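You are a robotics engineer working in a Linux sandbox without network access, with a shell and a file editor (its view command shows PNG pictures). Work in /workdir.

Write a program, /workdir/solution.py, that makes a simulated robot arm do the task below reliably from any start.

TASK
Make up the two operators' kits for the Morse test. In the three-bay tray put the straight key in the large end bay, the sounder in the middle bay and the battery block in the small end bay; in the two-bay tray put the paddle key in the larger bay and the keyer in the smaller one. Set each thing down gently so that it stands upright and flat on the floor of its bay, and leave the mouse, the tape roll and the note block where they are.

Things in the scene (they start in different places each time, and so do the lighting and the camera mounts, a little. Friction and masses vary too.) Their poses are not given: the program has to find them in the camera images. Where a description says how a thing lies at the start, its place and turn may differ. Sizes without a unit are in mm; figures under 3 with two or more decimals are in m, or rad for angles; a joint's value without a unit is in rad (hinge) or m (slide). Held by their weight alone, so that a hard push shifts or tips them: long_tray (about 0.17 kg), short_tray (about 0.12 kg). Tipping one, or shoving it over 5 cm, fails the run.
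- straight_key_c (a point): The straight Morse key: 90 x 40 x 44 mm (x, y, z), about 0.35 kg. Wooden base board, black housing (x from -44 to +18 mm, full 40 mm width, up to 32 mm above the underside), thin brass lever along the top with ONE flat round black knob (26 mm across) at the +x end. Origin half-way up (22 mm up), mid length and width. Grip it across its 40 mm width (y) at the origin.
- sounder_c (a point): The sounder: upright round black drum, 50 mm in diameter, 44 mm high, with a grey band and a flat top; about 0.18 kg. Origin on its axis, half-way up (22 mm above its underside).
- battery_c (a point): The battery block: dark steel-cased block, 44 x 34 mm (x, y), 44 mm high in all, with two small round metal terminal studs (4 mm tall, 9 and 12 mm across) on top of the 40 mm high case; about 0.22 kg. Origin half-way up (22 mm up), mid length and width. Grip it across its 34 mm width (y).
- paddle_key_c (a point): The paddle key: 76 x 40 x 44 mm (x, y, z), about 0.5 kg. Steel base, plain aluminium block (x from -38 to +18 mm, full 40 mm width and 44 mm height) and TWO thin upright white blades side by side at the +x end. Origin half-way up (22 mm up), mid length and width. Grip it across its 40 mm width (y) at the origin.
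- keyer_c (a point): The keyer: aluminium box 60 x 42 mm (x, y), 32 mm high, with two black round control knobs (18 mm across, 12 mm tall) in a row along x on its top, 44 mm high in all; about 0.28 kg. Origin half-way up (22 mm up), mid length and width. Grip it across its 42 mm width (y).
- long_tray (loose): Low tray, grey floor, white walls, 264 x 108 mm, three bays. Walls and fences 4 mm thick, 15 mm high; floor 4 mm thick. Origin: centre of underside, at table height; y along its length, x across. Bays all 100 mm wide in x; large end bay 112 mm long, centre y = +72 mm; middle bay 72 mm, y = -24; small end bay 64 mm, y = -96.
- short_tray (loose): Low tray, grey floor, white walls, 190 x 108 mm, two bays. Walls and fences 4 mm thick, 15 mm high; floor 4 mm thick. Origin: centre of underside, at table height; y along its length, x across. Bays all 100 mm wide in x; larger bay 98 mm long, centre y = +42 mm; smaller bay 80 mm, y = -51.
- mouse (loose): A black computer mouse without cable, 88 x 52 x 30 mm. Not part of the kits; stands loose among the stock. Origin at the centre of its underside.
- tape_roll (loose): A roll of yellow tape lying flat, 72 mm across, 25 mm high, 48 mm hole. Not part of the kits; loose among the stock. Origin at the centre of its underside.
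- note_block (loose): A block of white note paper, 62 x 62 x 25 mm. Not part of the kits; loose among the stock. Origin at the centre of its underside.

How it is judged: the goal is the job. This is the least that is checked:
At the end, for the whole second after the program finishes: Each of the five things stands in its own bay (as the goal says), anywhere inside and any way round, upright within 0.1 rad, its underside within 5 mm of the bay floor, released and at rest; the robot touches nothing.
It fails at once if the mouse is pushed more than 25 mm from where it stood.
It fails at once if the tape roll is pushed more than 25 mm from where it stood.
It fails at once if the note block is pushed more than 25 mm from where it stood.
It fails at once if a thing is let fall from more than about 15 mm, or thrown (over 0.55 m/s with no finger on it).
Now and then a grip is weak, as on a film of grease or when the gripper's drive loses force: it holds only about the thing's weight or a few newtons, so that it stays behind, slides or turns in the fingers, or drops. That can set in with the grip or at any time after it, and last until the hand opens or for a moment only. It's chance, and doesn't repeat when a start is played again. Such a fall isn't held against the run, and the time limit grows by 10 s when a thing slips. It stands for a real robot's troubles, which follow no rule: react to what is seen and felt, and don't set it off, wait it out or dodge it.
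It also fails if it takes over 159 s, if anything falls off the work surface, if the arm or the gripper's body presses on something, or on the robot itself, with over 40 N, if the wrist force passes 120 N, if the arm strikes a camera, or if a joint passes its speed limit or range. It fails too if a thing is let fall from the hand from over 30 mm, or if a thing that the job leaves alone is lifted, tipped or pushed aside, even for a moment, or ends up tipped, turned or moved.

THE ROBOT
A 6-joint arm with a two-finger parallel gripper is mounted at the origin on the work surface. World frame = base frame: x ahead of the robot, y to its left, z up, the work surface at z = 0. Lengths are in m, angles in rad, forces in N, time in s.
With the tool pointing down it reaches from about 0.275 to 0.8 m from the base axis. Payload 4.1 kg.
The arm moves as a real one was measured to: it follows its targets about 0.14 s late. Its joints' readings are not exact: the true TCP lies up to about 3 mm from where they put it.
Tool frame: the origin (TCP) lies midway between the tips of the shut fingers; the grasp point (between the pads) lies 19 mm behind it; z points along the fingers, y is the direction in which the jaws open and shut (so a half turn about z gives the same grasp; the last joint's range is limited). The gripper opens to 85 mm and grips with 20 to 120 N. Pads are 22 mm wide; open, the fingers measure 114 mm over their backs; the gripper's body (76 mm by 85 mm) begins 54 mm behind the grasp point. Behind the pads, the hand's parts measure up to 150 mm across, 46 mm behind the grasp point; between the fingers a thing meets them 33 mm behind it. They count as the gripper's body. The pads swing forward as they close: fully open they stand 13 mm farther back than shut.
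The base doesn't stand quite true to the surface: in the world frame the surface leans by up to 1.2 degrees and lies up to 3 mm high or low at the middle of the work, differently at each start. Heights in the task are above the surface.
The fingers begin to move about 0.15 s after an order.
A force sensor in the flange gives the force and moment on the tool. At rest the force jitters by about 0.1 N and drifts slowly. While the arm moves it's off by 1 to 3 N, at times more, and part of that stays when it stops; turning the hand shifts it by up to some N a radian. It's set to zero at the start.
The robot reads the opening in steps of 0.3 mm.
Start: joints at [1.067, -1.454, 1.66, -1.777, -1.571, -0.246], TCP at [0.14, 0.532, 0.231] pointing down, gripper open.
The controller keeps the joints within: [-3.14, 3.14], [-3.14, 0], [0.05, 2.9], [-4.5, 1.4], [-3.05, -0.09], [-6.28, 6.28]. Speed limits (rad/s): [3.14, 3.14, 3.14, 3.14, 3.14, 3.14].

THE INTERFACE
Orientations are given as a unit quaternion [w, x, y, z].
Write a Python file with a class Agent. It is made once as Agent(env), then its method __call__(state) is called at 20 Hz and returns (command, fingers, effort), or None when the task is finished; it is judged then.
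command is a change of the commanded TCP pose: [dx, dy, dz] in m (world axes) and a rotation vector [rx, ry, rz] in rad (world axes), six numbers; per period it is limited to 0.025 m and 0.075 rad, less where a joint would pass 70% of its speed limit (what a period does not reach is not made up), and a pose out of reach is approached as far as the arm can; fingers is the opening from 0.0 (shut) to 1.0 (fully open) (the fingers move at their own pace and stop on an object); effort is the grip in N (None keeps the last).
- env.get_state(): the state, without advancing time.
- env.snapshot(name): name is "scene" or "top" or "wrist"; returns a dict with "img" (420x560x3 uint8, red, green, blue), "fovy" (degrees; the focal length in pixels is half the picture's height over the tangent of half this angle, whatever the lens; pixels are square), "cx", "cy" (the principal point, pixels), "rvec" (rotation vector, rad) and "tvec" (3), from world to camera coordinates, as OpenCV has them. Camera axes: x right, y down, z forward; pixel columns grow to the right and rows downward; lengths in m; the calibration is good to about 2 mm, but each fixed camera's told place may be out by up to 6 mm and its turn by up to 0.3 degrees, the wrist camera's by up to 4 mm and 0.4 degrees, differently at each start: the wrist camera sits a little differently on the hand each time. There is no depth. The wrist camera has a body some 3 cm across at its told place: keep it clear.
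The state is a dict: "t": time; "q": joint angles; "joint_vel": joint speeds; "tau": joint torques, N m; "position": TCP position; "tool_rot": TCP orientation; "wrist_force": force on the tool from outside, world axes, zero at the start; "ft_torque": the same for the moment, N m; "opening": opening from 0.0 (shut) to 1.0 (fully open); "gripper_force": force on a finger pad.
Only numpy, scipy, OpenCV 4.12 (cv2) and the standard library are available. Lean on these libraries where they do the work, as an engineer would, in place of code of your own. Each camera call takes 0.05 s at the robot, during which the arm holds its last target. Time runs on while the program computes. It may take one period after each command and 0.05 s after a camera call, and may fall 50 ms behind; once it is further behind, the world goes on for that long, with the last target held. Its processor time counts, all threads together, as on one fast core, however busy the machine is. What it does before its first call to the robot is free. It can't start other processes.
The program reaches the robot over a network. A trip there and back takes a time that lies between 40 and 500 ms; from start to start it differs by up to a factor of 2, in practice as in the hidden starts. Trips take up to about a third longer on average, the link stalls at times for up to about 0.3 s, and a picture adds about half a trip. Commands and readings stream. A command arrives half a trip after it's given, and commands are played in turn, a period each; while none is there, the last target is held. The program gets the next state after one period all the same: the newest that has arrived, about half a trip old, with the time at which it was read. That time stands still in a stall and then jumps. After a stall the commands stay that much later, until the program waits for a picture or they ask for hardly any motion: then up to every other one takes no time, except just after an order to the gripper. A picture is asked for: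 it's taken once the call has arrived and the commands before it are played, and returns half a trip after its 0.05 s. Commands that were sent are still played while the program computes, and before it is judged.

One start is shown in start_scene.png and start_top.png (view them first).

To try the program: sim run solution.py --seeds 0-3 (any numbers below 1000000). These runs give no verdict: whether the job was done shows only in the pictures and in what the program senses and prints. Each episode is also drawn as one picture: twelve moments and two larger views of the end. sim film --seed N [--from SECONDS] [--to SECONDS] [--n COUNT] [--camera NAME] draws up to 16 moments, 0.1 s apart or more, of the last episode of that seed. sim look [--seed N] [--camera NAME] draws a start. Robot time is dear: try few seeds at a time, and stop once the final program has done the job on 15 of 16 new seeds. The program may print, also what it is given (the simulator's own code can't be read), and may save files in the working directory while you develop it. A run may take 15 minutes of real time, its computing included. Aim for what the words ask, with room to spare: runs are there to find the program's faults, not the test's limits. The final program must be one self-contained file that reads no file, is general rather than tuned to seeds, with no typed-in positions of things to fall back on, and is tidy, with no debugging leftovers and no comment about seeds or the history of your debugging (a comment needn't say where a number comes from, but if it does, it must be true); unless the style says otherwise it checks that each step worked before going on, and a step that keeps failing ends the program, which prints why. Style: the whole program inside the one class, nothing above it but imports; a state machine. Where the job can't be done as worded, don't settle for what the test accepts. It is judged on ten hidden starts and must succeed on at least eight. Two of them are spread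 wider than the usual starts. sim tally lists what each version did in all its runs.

View /workdir/start_scene.png

View /workdir/start_top.png

```bash
cd /workdir; ls -la; sim --help; sim run --help; sim look --help; sim film --help; nproc; python3 -c "import cv2, scipy, numpy; print(cv2.__version__, scipy.__version__, numpy.__version__)"
```

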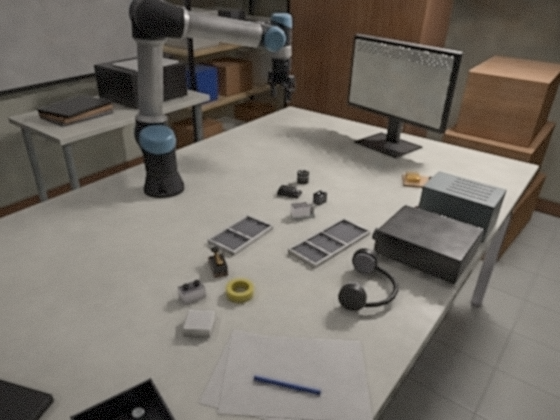

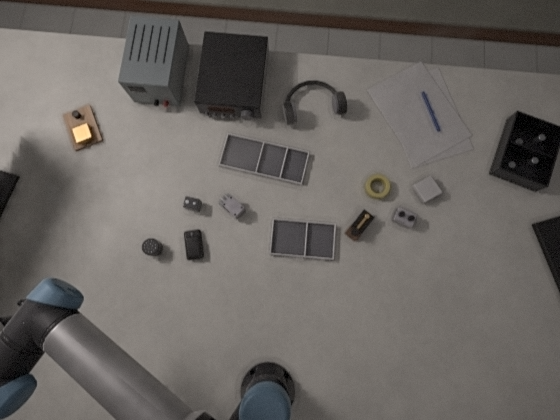

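```text
total 632
drwxr-xr-x  3 agent agent   4096 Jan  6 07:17 .
drwxr-xr-x 23 root  root    4096 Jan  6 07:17 ..
drwxr-xr-x  2 agent agent   4096 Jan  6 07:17 pics
-rw-r--r--  1 agent agent 338919 Jan  1  1970 start_scene.png
-rw-r--r--  1 agent agent 291937 Jan  1  1970 start_top.png
usage: sim [-h] {run,look,film,tally} ...

positional arguments:
  {run,look,film,tally}

options:
  -h, --help            show this help message and exit
usage: sim run [-h] [--seeds SEEDS] [--film] program

positional arguments:
  program

options:
  -h, --help     show this help message and exit
  --seeds SEEDS
  --film
usage: sim look [-h] [--seed SEED] [--camera CAMERA]

options:
  -h, --help       show this help message and exit
  --seed SEED
  --camera CAMERA
usage: sim film [-h] [--seed SEED] [--from START] [--to STOP] [--n N]
                [--camera CAMERA]

options:
  -h, --help       show this help message and exit
  --seed SEED
  --from START
  --to STOP
  --n N
  --camera CAMERA
4
4.12.0 1.16.1 2.3.5
```

```bash
cd /workdir; for s in 1 2 3 4 5 6; do sim look --seed $s --camera top; done; sim look --seed 1 --camera wrist; ls -la pics; sim tally
```

```text
picture: /workdir/pics/look_1.png
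picture: /workdir/pics/look_2.png
picture: /workdir/pics/look_3.png
picture: /workdir/pics/look_4.png
picture: /workdir/pics/look_5.png
picture: /workdir/pics/look_6.png
picture: /workdir/pics/look_7.png
total 1964
drwxr-xr-x 2 agent agent   4096 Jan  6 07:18 .
drwxr-xr-x 3 agent agent   4096 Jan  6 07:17 ..
-rw-r--r-- 1 agent agent 286122 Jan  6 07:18 look_1.png
-rw-r--r-- 1 agent agent 284573 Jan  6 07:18 look_2.png
-rw-r--r-- 1 agent agent 289347 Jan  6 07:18 look_3.png
-rw-r--r-- 1 agent agent 287889 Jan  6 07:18 look_4.png
-rw-r--r-- 1 agent agent 285707 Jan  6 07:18 look_5.png
-rw-r--r-- 1 agent agent 285802 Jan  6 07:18 look_6.png
-rw-r--r-- 1 agent agent 273651 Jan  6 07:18 look_7.png
no runs yet
```

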